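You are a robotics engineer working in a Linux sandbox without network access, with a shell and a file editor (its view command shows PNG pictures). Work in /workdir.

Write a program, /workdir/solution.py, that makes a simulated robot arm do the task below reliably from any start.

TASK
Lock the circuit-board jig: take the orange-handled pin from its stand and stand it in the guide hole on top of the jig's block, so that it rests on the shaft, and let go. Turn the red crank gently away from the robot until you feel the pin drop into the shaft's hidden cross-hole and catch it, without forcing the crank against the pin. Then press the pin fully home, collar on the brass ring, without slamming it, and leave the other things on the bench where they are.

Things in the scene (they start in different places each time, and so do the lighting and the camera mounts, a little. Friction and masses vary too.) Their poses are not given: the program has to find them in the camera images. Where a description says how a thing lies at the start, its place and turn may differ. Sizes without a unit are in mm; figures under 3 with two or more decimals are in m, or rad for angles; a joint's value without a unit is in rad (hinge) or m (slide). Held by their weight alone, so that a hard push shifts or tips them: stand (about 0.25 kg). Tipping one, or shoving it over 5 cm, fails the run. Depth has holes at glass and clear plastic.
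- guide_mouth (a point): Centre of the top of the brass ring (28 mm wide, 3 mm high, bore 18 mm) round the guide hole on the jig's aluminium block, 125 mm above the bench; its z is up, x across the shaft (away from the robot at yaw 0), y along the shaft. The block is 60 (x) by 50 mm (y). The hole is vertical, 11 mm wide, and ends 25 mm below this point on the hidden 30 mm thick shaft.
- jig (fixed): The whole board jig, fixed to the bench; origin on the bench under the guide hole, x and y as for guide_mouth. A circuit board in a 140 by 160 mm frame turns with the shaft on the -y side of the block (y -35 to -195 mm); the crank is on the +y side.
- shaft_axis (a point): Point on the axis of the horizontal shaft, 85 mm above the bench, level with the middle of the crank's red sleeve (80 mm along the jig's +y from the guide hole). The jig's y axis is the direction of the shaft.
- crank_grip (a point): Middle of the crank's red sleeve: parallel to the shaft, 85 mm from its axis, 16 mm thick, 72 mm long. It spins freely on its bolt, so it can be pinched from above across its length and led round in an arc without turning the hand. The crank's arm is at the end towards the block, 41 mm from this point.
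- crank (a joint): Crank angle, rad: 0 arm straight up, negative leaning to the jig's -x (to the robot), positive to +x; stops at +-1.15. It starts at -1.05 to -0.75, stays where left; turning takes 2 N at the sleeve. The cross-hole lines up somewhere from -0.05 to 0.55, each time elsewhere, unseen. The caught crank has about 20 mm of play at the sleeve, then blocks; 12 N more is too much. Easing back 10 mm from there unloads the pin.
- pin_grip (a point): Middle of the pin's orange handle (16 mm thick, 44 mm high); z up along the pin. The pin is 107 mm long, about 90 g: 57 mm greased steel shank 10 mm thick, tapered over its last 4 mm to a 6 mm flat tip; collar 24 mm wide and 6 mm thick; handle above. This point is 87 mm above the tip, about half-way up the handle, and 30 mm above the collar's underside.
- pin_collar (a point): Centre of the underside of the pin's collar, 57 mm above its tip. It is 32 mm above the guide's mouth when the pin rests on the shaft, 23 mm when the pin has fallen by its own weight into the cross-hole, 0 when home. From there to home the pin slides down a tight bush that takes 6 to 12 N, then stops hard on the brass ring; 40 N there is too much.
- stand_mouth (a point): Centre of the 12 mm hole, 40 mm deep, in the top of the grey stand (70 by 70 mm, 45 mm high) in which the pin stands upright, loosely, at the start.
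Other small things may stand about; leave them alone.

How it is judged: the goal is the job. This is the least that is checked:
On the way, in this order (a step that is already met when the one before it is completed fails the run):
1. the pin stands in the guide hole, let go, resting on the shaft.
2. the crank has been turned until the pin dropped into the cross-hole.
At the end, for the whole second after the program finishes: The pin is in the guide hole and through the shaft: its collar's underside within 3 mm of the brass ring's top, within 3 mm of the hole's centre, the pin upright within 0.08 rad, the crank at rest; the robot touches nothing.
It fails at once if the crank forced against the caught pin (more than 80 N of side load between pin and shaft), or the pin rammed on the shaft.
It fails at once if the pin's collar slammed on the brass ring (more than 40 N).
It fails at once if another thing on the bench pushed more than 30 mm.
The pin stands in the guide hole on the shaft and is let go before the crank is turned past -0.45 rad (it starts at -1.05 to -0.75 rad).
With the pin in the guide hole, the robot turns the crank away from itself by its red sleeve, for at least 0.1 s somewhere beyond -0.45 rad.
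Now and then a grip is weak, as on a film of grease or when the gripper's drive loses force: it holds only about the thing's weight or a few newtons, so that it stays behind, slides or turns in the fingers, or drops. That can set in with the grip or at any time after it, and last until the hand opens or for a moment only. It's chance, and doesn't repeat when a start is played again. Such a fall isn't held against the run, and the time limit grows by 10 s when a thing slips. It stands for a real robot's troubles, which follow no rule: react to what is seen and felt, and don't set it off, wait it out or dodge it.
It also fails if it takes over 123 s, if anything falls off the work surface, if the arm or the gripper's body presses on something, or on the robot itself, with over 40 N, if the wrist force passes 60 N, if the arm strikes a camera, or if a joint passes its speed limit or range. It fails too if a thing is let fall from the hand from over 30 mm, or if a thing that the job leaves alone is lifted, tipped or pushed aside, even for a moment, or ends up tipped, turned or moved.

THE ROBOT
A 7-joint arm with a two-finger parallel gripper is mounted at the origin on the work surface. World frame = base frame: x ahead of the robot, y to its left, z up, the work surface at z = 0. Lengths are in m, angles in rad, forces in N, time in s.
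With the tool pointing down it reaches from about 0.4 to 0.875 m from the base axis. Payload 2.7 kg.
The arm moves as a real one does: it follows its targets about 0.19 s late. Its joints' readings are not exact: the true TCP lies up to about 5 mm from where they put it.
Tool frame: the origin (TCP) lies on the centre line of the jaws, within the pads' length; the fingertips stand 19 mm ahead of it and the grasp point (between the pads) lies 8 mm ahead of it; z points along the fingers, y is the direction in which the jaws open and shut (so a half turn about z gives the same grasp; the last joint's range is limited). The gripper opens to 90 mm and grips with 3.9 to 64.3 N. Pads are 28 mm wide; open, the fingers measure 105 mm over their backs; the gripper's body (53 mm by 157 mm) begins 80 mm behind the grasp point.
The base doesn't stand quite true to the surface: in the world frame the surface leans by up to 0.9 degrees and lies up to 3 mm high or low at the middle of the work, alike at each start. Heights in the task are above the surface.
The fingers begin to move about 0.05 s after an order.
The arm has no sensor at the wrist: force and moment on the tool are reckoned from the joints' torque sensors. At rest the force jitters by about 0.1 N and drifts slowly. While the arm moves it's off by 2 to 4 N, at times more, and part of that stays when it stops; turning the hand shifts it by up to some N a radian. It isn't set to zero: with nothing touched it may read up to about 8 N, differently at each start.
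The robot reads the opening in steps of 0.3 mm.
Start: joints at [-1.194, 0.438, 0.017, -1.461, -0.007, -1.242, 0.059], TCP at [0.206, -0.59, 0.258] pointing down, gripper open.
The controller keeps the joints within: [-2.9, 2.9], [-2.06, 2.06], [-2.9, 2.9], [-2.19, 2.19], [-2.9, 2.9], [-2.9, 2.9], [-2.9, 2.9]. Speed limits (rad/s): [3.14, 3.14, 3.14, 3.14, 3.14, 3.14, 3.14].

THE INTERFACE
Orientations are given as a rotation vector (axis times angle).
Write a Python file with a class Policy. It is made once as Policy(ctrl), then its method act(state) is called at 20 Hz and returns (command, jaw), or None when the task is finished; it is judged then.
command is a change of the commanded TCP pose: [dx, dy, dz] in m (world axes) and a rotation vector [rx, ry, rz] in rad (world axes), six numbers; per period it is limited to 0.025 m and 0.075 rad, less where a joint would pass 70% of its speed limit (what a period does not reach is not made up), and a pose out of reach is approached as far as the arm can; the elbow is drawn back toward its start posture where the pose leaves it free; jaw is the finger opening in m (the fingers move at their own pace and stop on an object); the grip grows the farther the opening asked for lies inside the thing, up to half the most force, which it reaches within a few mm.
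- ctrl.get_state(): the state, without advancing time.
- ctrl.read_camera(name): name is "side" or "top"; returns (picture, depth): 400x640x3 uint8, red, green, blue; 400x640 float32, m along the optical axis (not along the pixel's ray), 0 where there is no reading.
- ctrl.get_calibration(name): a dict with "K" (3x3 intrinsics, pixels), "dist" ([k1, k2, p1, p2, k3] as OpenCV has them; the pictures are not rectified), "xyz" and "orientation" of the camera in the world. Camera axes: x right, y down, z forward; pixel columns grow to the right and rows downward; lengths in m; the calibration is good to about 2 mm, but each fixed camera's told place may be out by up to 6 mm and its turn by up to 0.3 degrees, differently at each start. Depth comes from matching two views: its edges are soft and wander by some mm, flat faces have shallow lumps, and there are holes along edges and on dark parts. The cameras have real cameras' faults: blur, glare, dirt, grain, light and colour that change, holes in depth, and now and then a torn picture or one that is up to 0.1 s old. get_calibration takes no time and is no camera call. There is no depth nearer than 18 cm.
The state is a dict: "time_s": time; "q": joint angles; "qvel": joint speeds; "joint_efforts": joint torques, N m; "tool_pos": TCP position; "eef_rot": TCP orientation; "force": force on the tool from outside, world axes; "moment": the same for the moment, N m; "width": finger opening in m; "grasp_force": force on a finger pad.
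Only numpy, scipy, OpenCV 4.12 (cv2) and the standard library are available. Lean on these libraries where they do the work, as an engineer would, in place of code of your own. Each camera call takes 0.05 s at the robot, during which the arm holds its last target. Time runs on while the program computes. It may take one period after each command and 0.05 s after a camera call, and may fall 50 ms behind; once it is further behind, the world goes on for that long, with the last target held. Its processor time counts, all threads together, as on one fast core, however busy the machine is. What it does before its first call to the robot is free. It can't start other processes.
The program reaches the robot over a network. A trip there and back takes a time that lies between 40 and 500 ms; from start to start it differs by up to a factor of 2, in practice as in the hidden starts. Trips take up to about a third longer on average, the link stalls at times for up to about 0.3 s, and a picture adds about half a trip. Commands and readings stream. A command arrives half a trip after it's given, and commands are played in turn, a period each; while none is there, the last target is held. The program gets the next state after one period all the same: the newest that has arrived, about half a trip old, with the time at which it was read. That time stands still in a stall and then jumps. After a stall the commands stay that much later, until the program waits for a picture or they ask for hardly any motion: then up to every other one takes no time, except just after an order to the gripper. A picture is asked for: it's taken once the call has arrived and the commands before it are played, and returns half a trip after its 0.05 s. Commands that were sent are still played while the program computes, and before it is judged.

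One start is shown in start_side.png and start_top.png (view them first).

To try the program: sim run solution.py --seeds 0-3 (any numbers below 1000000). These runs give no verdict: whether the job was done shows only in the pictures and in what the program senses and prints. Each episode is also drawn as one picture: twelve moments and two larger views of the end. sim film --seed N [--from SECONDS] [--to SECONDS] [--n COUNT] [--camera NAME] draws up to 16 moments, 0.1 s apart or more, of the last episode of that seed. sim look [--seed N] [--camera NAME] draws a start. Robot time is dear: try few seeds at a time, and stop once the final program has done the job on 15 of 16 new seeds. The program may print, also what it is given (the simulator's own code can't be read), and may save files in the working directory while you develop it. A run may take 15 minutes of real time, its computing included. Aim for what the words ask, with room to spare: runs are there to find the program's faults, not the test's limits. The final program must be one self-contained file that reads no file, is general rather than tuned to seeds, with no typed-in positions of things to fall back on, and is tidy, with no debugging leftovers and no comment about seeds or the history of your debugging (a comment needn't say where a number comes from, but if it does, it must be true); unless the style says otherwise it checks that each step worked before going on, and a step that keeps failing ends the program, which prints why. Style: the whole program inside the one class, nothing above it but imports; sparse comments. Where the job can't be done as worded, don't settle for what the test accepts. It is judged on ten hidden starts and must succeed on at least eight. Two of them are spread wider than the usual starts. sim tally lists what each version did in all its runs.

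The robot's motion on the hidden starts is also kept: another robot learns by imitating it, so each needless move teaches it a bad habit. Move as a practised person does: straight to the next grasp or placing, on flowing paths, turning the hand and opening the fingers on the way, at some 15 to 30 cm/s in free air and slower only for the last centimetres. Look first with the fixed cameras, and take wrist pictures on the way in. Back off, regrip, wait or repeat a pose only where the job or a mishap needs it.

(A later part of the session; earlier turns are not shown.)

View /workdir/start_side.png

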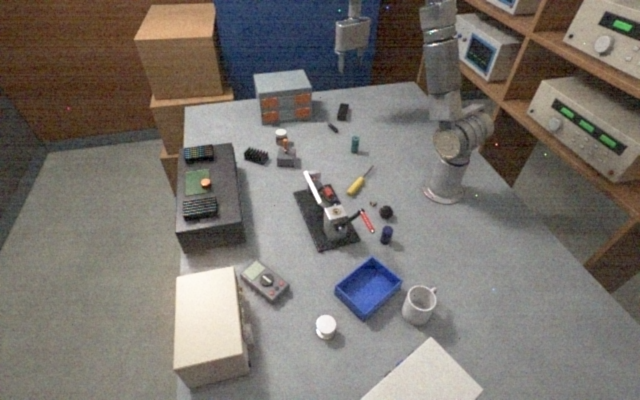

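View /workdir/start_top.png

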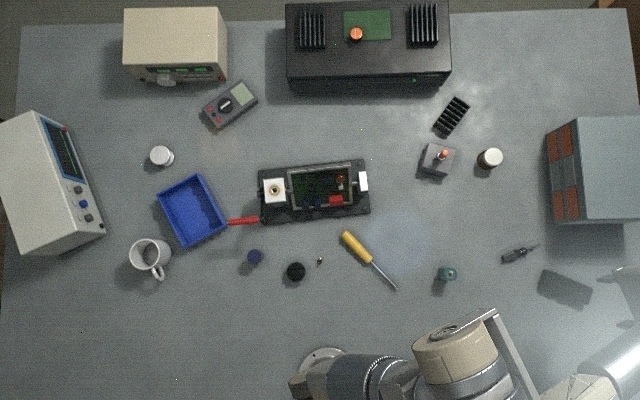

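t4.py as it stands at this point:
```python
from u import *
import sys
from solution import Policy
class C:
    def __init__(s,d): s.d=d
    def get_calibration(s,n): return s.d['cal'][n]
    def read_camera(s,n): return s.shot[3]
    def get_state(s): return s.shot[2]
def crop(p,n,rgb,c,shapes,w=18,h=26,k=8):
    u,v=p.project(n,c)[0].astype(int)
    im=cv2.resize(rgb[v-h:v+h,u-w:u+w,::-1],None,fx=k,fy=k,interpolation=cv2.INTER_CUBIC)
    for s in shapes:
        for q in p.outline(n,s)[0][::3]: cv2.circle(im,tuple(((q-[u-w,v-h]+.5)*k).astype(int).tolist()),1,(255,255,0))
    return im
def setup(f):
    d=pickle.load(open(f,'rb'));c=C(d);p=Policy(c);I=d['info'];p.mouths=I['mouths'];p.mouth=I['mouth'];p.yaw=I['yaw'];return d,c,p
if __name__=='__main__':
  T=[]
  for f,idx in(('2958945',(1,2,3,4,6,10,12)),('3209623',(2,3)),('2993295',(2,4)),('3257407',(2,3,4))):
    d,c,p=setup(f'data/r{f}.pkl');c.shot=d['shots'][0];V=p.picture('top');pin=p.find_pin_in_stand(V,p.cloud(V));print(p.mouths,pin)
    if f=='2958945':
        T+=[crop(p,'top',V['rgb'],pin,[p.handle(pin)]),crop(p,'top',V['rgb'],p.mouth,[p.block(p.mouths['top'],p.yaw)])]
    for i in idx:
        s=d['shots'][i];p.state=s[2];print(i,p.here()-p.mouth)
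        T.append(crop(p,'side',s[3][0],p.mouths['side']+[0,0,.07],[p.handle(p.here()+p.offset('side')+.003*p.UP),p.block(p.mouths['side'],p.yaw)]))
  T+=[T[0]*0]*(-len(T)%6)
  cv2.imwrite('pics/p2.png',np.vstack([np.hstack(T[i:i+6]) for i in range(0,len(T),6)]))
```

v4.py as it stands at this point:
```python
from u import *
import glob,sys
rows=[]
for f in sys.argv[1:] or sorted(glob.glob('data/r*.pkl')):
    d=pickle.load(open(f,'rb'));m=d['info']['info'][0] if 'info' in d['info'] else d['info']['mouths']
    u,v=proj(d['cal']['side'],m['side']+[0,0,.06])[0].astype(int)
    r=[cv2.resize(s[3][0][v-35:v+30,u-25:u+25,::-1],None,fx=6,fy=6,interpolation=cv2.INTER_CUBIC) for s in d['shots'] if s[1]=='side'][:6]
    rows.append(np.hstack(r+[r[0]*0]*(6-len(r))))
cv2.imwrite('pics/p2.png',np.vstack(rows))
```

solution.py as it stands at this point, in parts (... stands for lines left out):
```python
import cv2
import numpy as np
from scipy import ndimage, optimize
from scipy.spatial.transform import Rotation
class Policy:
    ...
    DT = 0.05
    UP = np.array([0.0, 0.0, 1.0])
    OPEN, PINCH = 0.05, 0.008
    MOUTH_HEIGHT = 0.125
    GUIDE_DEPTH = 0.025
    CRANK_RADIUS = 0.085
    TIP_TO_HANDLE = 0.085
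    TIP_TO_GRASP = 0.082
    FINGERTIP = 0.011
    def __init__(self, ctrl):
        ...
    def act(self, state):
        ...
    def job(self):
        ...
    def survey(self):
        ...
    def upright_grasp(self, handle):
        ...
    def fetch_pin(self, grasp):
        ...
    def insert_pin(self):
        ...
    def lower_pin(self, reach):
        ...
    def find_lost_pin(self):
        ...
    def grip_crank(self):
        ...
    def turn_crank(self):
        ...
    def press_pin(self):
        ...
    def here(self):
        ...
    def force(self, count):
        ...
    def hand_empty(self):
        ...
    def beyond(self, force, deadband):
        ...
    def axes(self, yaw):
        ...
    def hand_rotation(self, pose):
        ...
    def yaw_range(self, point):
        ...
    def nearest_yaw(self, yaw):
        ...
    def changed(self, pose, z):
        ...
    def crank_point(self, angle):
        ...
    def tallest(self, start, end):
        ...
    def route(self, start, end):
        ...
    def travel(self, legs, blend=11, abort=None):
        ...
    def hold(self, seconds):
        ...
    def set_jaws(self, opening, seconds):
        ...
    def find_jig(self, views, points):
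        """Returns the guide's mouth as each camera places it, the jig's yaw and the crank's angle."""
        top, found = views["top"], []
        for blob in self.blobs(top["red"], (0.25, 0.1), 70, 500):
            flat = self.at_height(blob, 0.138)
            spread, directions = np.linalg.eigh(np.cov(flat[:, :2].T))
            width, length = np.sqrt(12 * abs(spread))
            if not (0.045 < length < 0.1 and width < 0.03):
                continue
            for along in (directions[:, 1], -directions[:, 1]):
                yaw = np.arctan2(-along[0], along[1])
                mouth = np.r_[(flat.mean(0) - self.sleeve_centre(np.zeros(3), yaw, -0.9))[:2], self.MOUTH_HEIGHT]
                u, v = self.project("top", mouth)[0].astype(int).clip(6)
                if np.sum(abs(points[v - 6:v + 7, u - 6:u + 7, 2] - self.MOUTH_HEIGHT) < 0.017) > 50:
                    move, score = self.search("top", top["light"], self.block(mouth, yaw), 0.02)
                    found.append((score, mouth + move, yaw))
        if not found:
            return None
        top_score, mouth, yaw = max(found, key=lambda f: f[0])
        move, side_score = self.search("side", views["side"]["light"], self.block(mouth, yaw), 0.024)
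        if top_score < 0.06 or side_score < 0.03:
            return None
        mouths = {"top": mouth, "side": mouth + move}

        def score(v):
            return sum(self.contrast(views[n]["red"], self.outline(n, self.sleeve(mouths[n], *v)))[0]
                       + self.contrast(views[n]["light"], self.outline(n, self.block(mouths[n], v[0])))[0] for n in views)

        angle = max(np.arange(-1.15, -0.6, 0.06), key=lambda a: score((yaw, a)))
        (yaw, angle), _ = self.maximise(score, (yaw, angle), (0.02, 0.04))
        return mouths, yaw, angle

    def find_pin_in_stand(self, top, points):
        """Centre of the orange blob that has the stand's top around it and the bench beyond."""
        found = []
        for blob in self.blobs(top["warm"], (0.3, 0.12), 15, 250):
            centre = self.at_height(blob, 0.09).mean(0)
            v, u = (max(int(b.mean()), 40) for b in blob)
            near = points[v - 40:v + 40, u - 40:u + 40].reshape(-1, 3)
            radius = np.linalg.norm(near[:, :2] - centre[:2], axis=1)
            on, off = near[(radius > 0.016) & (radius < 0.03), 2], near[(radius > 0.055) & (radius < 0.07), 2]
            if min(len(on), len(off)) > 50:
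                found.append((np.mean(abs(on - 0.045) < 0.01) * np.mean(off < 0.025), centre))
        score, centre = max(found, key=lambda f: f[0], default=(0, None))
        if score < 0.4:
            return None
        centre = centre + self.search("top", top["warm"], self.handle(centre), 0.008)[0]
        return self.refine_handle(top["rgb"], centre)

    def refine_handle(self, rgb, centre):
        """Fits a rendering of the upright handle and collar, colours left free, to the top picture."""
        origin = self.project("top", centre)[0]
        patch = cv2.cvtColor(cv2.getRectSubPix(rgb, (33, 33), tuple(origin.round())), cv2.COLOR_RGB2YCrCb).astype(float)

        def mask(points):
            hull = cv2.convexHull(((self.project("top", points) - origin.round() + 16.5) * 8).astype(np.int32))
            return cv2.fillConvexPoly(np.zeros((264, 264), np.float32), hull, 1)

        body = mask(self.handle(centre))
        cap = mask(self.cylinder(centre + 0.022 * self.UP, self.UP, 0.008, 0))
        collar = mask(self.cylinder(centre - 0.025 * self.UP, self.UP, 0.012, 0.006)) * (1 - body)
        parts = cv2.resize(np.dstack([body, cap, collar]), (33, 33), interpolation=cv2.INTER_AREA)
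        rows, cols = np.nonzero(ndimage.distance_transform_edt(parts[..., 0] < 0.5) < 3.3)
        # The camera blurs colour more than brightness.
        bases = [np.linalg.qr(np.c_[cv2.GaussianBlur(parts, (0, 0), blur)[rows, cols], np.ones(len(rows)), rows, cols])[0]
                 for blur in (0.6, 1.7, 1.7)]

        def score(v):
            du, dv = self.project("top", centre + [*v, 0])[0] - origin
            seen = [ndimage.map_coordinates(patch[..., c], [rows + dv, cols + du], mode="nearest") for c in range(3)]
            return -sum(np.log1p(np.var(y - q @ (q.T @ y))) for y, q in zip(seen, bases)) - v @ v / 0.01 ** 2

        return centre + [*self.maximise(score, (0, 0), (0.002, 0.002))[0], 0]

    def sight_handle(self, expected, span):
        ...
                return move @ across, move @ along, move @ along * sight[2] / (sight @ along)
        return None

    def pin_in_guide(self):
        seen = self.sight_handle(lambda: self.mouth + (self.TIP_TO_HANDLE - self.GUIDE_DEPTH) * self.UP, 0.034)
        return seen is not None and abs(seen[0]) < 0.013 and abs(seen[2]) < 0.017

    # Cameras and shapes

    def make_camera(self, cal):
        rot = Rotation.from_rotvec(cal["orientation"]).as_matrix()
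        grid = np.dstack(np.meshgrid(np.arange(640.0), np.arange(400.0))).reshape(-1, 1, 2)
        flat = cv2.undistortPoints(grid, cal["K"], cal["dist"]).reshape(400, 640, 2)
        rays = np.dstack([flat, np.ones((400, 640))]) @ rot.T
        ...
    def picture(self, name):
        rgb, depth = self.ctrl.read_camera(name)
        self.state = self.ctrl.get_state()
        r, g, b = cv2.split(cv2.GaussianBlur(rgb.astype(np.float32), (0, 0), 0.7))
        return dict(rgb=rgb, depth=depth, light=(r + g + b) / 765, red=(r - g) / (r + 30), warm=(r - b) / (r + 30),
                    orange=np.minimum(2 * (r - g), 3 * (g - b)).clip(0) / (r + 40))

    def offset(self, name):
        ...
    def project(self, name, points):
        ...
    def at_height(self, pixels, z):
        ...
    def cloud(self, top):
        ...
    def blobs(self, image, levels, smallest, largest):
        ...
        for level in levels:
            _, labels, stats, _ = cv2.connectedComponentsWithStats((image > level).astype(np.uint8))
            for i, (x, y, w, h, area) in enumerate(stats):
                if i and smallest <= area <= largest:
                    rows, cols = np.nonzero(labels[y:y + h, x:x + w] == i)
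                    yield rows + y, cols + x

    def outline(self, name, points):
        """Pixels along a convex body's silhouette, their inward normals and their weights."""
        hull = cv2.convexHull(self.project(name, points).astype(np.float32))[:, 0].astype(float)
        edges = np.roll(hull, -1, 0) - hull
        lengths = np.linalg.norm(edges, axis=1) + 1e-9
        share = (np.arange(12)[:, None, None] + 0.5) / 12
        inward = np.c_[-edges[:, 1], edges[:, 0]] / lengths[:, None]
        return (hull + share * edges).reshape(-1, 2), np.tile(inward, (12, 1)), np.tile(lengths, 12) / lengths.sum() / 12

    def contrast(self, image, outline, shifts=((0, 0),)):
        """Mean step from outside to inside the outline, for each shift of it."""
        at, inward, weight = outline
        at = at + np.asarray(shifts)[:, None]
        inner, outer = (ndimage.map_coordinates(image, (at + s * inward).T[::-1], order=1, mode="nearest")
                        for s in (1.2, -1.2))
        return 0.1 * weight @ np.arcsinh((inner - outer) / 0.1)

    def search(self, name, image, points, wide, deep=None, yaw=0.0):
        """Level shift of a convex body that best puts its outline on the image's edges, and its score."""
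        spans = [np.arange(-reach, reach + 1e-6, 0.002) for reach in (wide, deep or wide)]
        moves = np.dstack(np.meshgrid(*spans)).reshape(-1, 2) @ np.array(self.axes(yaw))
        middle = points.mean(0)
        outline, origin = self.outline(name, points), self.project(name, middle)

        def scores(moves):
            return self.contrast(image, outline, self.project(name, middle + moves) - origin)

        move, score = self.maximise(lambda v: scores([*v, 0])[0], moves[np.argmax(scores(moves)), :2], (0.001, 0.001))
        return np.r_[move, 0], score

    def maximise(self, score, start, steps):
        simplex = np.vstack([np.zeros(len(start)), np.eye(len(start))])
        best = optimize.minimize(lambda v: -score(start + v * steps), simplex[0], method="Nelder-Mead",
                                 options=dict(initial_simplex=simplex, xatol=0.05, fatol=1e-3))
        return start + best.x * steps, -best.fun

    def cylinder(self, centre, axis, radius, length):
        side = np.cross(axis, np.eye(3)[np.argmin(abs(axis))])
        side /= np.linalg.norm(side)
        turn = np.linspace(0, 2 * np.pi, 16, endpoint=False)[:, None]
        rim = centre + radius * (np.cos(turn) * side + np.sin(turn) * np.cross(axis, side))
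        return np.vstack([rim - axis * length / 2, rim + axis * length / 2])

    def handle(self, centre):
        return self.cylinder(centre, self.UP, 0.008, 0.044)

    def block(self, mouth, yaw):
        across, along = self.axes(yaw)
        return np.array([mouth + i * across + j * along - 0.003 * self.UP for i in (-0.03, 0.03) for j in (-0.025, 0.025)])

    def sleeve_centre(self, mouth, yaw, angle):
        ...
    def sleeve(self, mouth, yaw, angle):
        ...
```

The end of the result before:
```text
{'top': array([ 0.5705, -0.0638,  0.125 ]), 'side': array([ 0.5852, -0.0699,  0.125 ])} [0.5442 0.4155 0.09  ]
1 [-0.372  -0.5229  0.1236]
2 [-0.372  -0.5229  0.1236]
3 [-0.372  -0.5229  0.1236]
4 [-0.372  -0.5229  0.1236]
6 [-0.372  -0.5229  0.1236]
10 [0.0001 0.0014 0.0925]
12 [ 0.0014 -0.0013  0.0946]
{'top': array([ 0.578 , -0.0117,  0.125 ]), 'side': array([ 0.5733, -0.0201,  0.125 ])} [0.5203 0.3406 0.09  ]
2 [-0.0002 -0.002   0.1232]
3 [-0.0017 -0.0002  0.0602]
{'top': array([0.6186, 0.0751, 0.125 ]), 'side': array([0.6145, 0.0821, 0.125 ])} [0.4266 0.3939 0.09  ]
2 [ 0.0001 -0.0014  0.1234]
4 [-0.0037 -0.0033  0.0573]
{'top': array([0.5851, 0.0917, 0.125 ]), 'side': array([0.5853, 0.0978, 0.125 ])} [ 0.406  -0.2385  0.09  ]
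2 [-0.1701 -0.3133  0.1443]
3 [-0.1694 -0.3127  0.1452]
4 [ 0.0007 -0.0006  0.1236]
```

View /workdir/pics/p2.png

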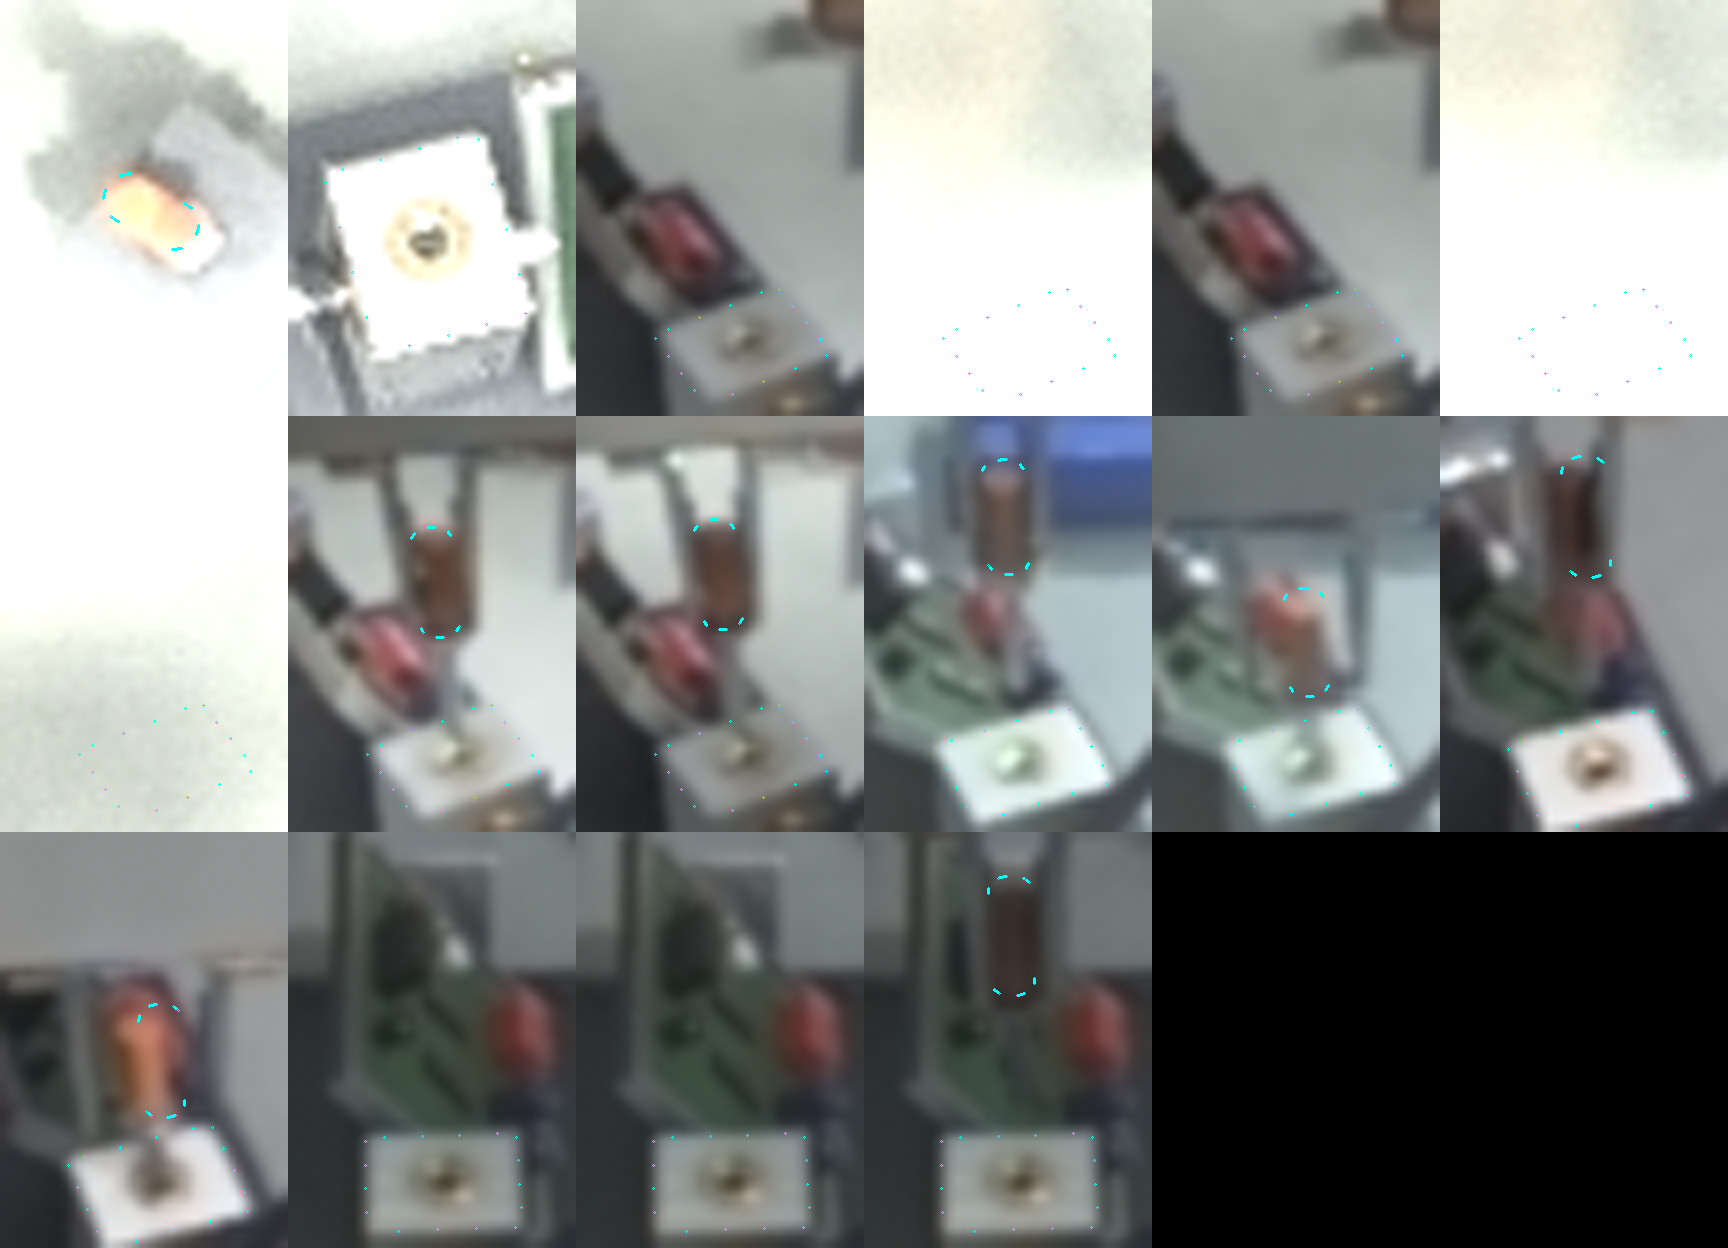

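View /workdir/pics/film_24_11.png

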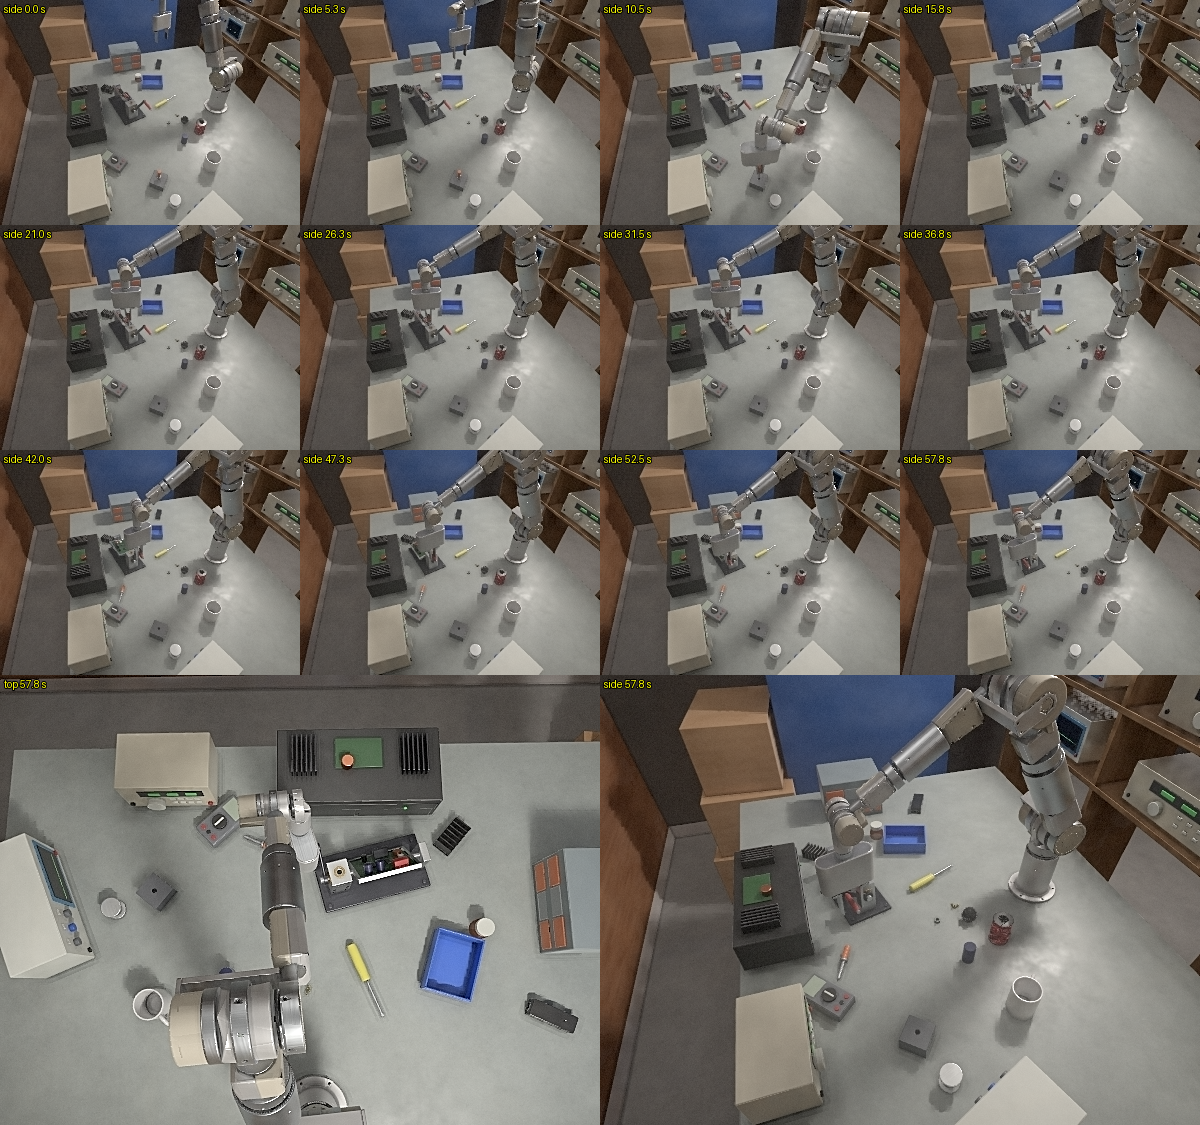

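```bash
cd /workdir; python3 - <<'E'
s=open('solution.py').read()
a=s.index('    def refine_handle');b=s.index('    # Cameras and shapes')
s=s[:a]+'''    def sight_pin(self, expected):
        """How far the side camera sees the upright pin from expected(): aside, and nearer or else lower."""
        across, along = self.axes(self.view_yaw)
        for _ in range(3):
            view = self.picture("side")
            centre = expected() + self.offset("side")
            bodies = self.pin(centre, self.UP) + (self.fingers() if 0.011 < self.state["width"] < 0.02 else [])
            moves = self.grid(0.015, 0.039, 0.003, self.view_yaw)
            move, score, warmth = self.match("side", view, bodies, moves, self.first_views["side"])
            if score > 0.4 and warmth > 12:
                sight = self.cams["side"]["pos"] - centre
                return move @ across, move @ along, move @ along * sight[2] / (sight @ along)
        return None

    def pin_in_guide(self):
        seen = self.sight_pin(lambda: self.mouth + (self.TIP_TO_HANDLE - self.GUIDE_DEPTH) * self.UP)
        return seen is not None and abs(seen[0]) < 0.013 and abs(seen[2]) < 0.013

'''+s[b:]
s=s.replace('''        return self.refine_handle(top["rgb"], centre)''','''        return centre + self.match("top", top, self.pin(centre, self.UP)[:3], np.zeros((1, 3)))[0]''')
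a=s.index('    def search(');b=s.index('    def maximise')
s=s[:a]+'''    def grid(self, wide, deep, step, yaw=0.0):
        spans = [np.arange(-reach, reach + 1e-6, step) for reach in (wide, deep)]
        return np.dstack(np.meshgrid(*spans)).reshape(-1, 2) @ np.array(self.axes(yaw))

    def search(self, name, centre, scores, moves):
        """The level move of centre whose shift in the picture scores best, and that score."""
        origin = self.project(name, centre)
        rough = moves[np.argmax(scores(self.project(name, centre + moves) - origin))]
        move, score = self.maximise(lambda v: scores(self.project(name, centre + [*v, 0]) - origin)[0],
                                    rough[:2], (0.0015, 0.0015))
        return np.r_[move, 0], score

    def match(self, name, view, bodies, moves, backdrop=None):
        """Fits a rendering of convex bodies (foremost first, colours left free) to a picture.

        Returns their level move, how much they explain, and how orange the second body comes out.
        """
        centre, fine = bodies[0].mean(0), 6
        pixels = [self.project(name, body) for body in bodies]
        shifts = self.project(name, centre + moves) - self.project(name, centre)
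        corner = np.floor(np.vstack(pixels[:4]).min(0) + shifts.min(0) - 3)
        w, h = (np.vstack(pixels[:4]).max(0) + shifts.max(0) + 5 - corner).astype(int)
        labels = np.zeros((h * fine, w * fine), np.uint8)
        for label, body in reversed(list(enumerate(pixels, 1))):
            cv2.fillConvexPoly(labels, cv2.convexHull(((body - corner + 0.5) * fine).astype(np.int32)), min(label, 5))
        parts = np.dstack([cv2.resize(np.float32(labels == label), (w, h), interpolation=cv2.INTER_AREA)
                           for label in range(1, 6)])
        # The cameras blur colour more than brightness.
        sharp, soft = (cv2.GaussianBlur(parts, (0, 0), blur) for blur in (0.7, 1.7))
        seen, behind = (cv2.cvtColor(cv2.getRectSubPix(v["rgb"], (w, h), tuple(corner + [(w - 1) / 2, (h - 1) / 2])),
                                     cv2.COLOR_RGB2YCrCb).reshape(-1, 3) - [0.0, 128, 128] for v in (view, backdrop or view))
        behind *= backdrop is not None

        def fit(shift):
            moved = [cv2.warpAffine(p, np.c_[np.eye(2), shift], (w, h)).reshape(-1, 5) for p in (sharp, soft)]
            misfit, colour = 0.0, []
            for c, cover in enumerate((moved[0], moved[1], moved[1])):
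                bare = 1 - cover @ np.ones(5)
                basis = np.c_[cover, bare, bare * behind[:, c]]
                tones = np.linalg.solve(basis.T @ basis + 0.01 * np.eye(7), basis.T @ seen[:, c])
                misfit += np.log(np.mean(abs(seen[:, c] - basis @ tones)) + 0.2)
                colour.append(tones[1] - tones[5])
            return misfit, colour[1] - colour[2]

        plain = fit((w, h))[0]
        move, score = self.search(name, centre, lambda shifts: [plain - fit(shift)[0] for shift in shifts], moves)
        return move, score, fit((self.project(name, centre + move) - self.project(name, centre))[0])[1]

'''+s[b:]
s=s.replace('''    def handle(self, centre):
        return self.cylinder(centre, self.UP, 0.008, 0.044)
''','''    def pin(self, handle, axis):
        """The handle's end face, the handle, the collar and the shank."""
        return [self.cylinder(handle + up * axis, axis, radius, length) for up, radius, length in
                ((0.022, 0.008, 0), (0, 0.008, 0.044), (-0.025, 0.012, 0.006), (-0.0555, 0.005, 0.055))]

    def fingers(self):
        rot, gap = Rotation.from_rotvec(self.state["eef_rot"]), self.state["width"] / 2
        corners = np.array([(x, gap + y, z) for x in (-0.014, 0.014)
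                            for y, z in ((0, self.FINGERTIP), (0.003, self.FINGERTIP), (0, -0.07), (0.009, -0.07))])
        return [self.here() + self.offset("side") + rot.apply(corners * [1, side, 1]) for side in (-1, 1)]
''')
s=s.replace('''        centre = centre + self.search("top", top["warm"], self.handle(centre), 0.008)[0]
''','''        outline = self.outline("top", self.pin(centre, self.UP)[1])
        centre = centre + self.search("top", centre, lambda shifts: self.contrast(top["warm"], outline, shifts),
                                      self.grid(0.008, 0.008, 0.002))[0]
''')
s=s.replace('''                    move, score = self.search("top", top["light"], self.block(mouth, yaw), 0.02)''','''                    move, score = self.fit_mouth("top", top, mouth, yaw)''')
s=s.replace('''self.search("side", views["side"]["light"], self.block(mouth, yaw), 0.024)''','''self.fit_mouth("side", views["side"], mouth, yaw)''')
s=s.replace('''    def find_pin_in_stand''','''    def fit_mouth(self, name, view, mouth, yaw):
        """Fits the edges of the block's top and the darker, yellower ring on it."""
        block = self.outline(name, self.block(mouth, yaw))
        ring = self.outline(name, self.cylinder(mouth - 0.0015 * self.UP, self.UP, 0.014, 0.003), 2)

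        def scores(shifts):
            return (self.contrast(view["light"], block, shifts, lambda step: np.maximum(step, -0.5 * step))
                    + 0.5 * self.contrast(view["warm"], ring, shifts) - 0.5 * self.contrast(view["light"], ring, shifts))

        return self.search(name, mouth, scores, self.grid(0.022, 0.022, 0.002))

    def find_pin_in_stand''')
s=s.replace('def outline(self, name, points):','def outline(self, name, points, count=12):').replace("(np.arange(12)[:, None, None] + 0.5) / 12","(np.arange(count)[:, None, None] + 0.5) / count").replace("        return (hull + share * edges).reshape(-1, 2), np.tile(inward, (12, 1)), np.tile(lengths, 12) / lengths.sum() / 12","        weights = np.tile(lengths / lengths.sum() / count, count)\n        return (hull + share * edges).reshape(-1, 2), np.tile(inward, (count, 1)), weights")
s=s.replace("shifts=((0, 0),)):","shifts=((0, 0),), worth=np.positive):").replace("np.arcsinh((inner - outer) / 0.1)","worth(np.arcsinh((inner - outer) / 0.1))")
s=s.replace(''', warm=(r - b) / (r + 30),
                    orange=np.minimum(2 * (r - g), 3 * (g - b)).clip(0) / (r + 40))''',', warm=(r - b) / (r + 30))')
s=s.replace('''        return mouths, yaw, angle''','''        return {n: mouths[n] + self.fit_mouth(n, views[n], mouths[n], yaw)[0] for n in views}, yaw, angle''')
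open('solution.py','w').write(s)
E
cat > t5.py <<'E'
from t4 import *
import glob,time
T=[];T2=[]
fs=sorted(glob.glob('data/old/r*.pkl'))+sorted(glob.glob('data/r*.pkl'))
for f in fs+[0,1,6,7]:
    if isinstance(f,int):
        e=load(f);d=dict(cal={n:e[n+'_cal'] for n in('top','side')},shots=[(0,n,e['st'],e[n][0]) for n in('top','side')])
    else: d=pickle.load(open(f,'rb'))
    c=C(d);p=Policy(c);V={}
    t=time.process_time()
    for c.shot in d['shots'][:2]: V[c.shot[1]]=p.picture(c.shot[1])
    P=p.cloud(V['top']);p.mouths,yaw,a=p.find_jig(V,P);pin=p.find_pin_in_stand(V['top'],P);m=p.mouths;p.mouth=(m['top']+m['side'])/2;p.first_views=V
    print(f,m['top'][:2],(m['side']-m['top'])[:2],'%.3f %.3f'%(yaw,a),pin[:2],['%.2f'%p.fit_mouth(n,V[n],m[n],yaw)[1] for n in V],'%.2fs'%(time.process_time()-t))
    U=p.UP
    T+=[crop(p,n,V[n]['rgb'],m[n],[p.block(m[n],yaw),p.cylinder(m[n],U,.014,0)],14,14,7) for n in V]+[crop(p,'top',V['top']['rgb'],pin,p.pin(pin,U)[1:2],14,14,7)]
    s=p.cams['side']['pos']-p.mouth;p.view_yaw=np.arctan2(-s[0],s[1])
    om=p.match
    def mm(name,view,bodies,*a):
        t=time.process_time();r=om(name,view,bodies,*a);print('    ',len(bodies),(r[0][:2]*1e3).round(1),'%.2f %.0f'%r[1:],'%.2fs'%(time.process_time()-t))
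        T2.append(crop(p,'side',view['rgb'],m['side']+.07*U,[b+r[0] for b in bodies[1:4]],12,25,7));raise KeyError
    p.match=mm
    S=[x for x in d['shots'] if x[0]>0 and x[1]=='side']
    for c.shot in (S[:2] if 'old' in str(f) else S[:3]+S[3:][-2:]):
        try: p.sight_pin((lambda:p.here()+(-.002 if 'old' in f else .003)*U) if .011<c.shot[2]['width']<.02 else lambda:p.mouth+.06*U)
        except KeyError: pass
for L,n,fn in((T,9,'p1'),(T2,11,'p2')):
    L+=[L[0]*0]*(-len(L)%n);cv2.imwrite(f'pics/{fn}.png',np.vstack([np.hstack(L[i:i+n]) for i in range(0,len(L),n)]))
E
export OMP_NUM_THREADS=1 OPENBLAS_NUM_THREADS=1; python3 t5.py
```

View /workdir/pics/p1.png

View /workdir/pics/p2.png

```text
data/old/r2900265.pkl [0.6    0.1321] [0.0044 0.0015] -0.206 -0.980 [ 0.5435 -0.4371] ['0.38', '0.26'] 0.14s
     6 [-1.7 -0.8] 0.82 24 0.09s
     4 [-7.1 -3.6] 0.83 33 0.08s
data/old/r2989882.pkl [0.5207 0.1345] [ 0.0017 -0.0007] -0.086 -0.936 [0.5459 0.262 ] ['0.26', '0.25'] 0.12s
     6 [ -5.3 -17.6] 1.63 44 0.09s
     4 [-0.9 -7.2] 1.65 86 0.08s
data/old/r3003898.pkl [0.4706 0.066 ] [0.0034 0.0073] -0.200 -0.787 [ 0.5672 -0.2401] ['0.33', '0.25'] 0.12s
     6 [ 4.4 -5.5] 2.05 66 0.08s
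     4 [ -2.3 -15. ] 1.56 77 0.08s
data/old/r3134145.pkl [ 0.6164 -0.0214] [-0.002  -0.0011] 0.057 -0.804 [ 0.4026 -0.3098] ['0.34', '0.22'] 0.11s
     6 [ 1.9 -2. ] 2.89 66 0.08s
     4 [  2.3 -14.2] 2.37 71 0.08s
Traceback (most recent call last):
  File "/workdir/t5.py", line 12, in <module>
    P=p.cloud(V['top']);p.mouths,yaw,a=p.find_jig(V,P);pin=p.find_pin_in_stand(V['top'],P);m=p.mouths;p.mouth=(m['top']+m['side'])/2;p.first_views=V
                        ^^^^^^^^^^^^^^
TypeError: cannot unpack non-iterable NoneType object
```

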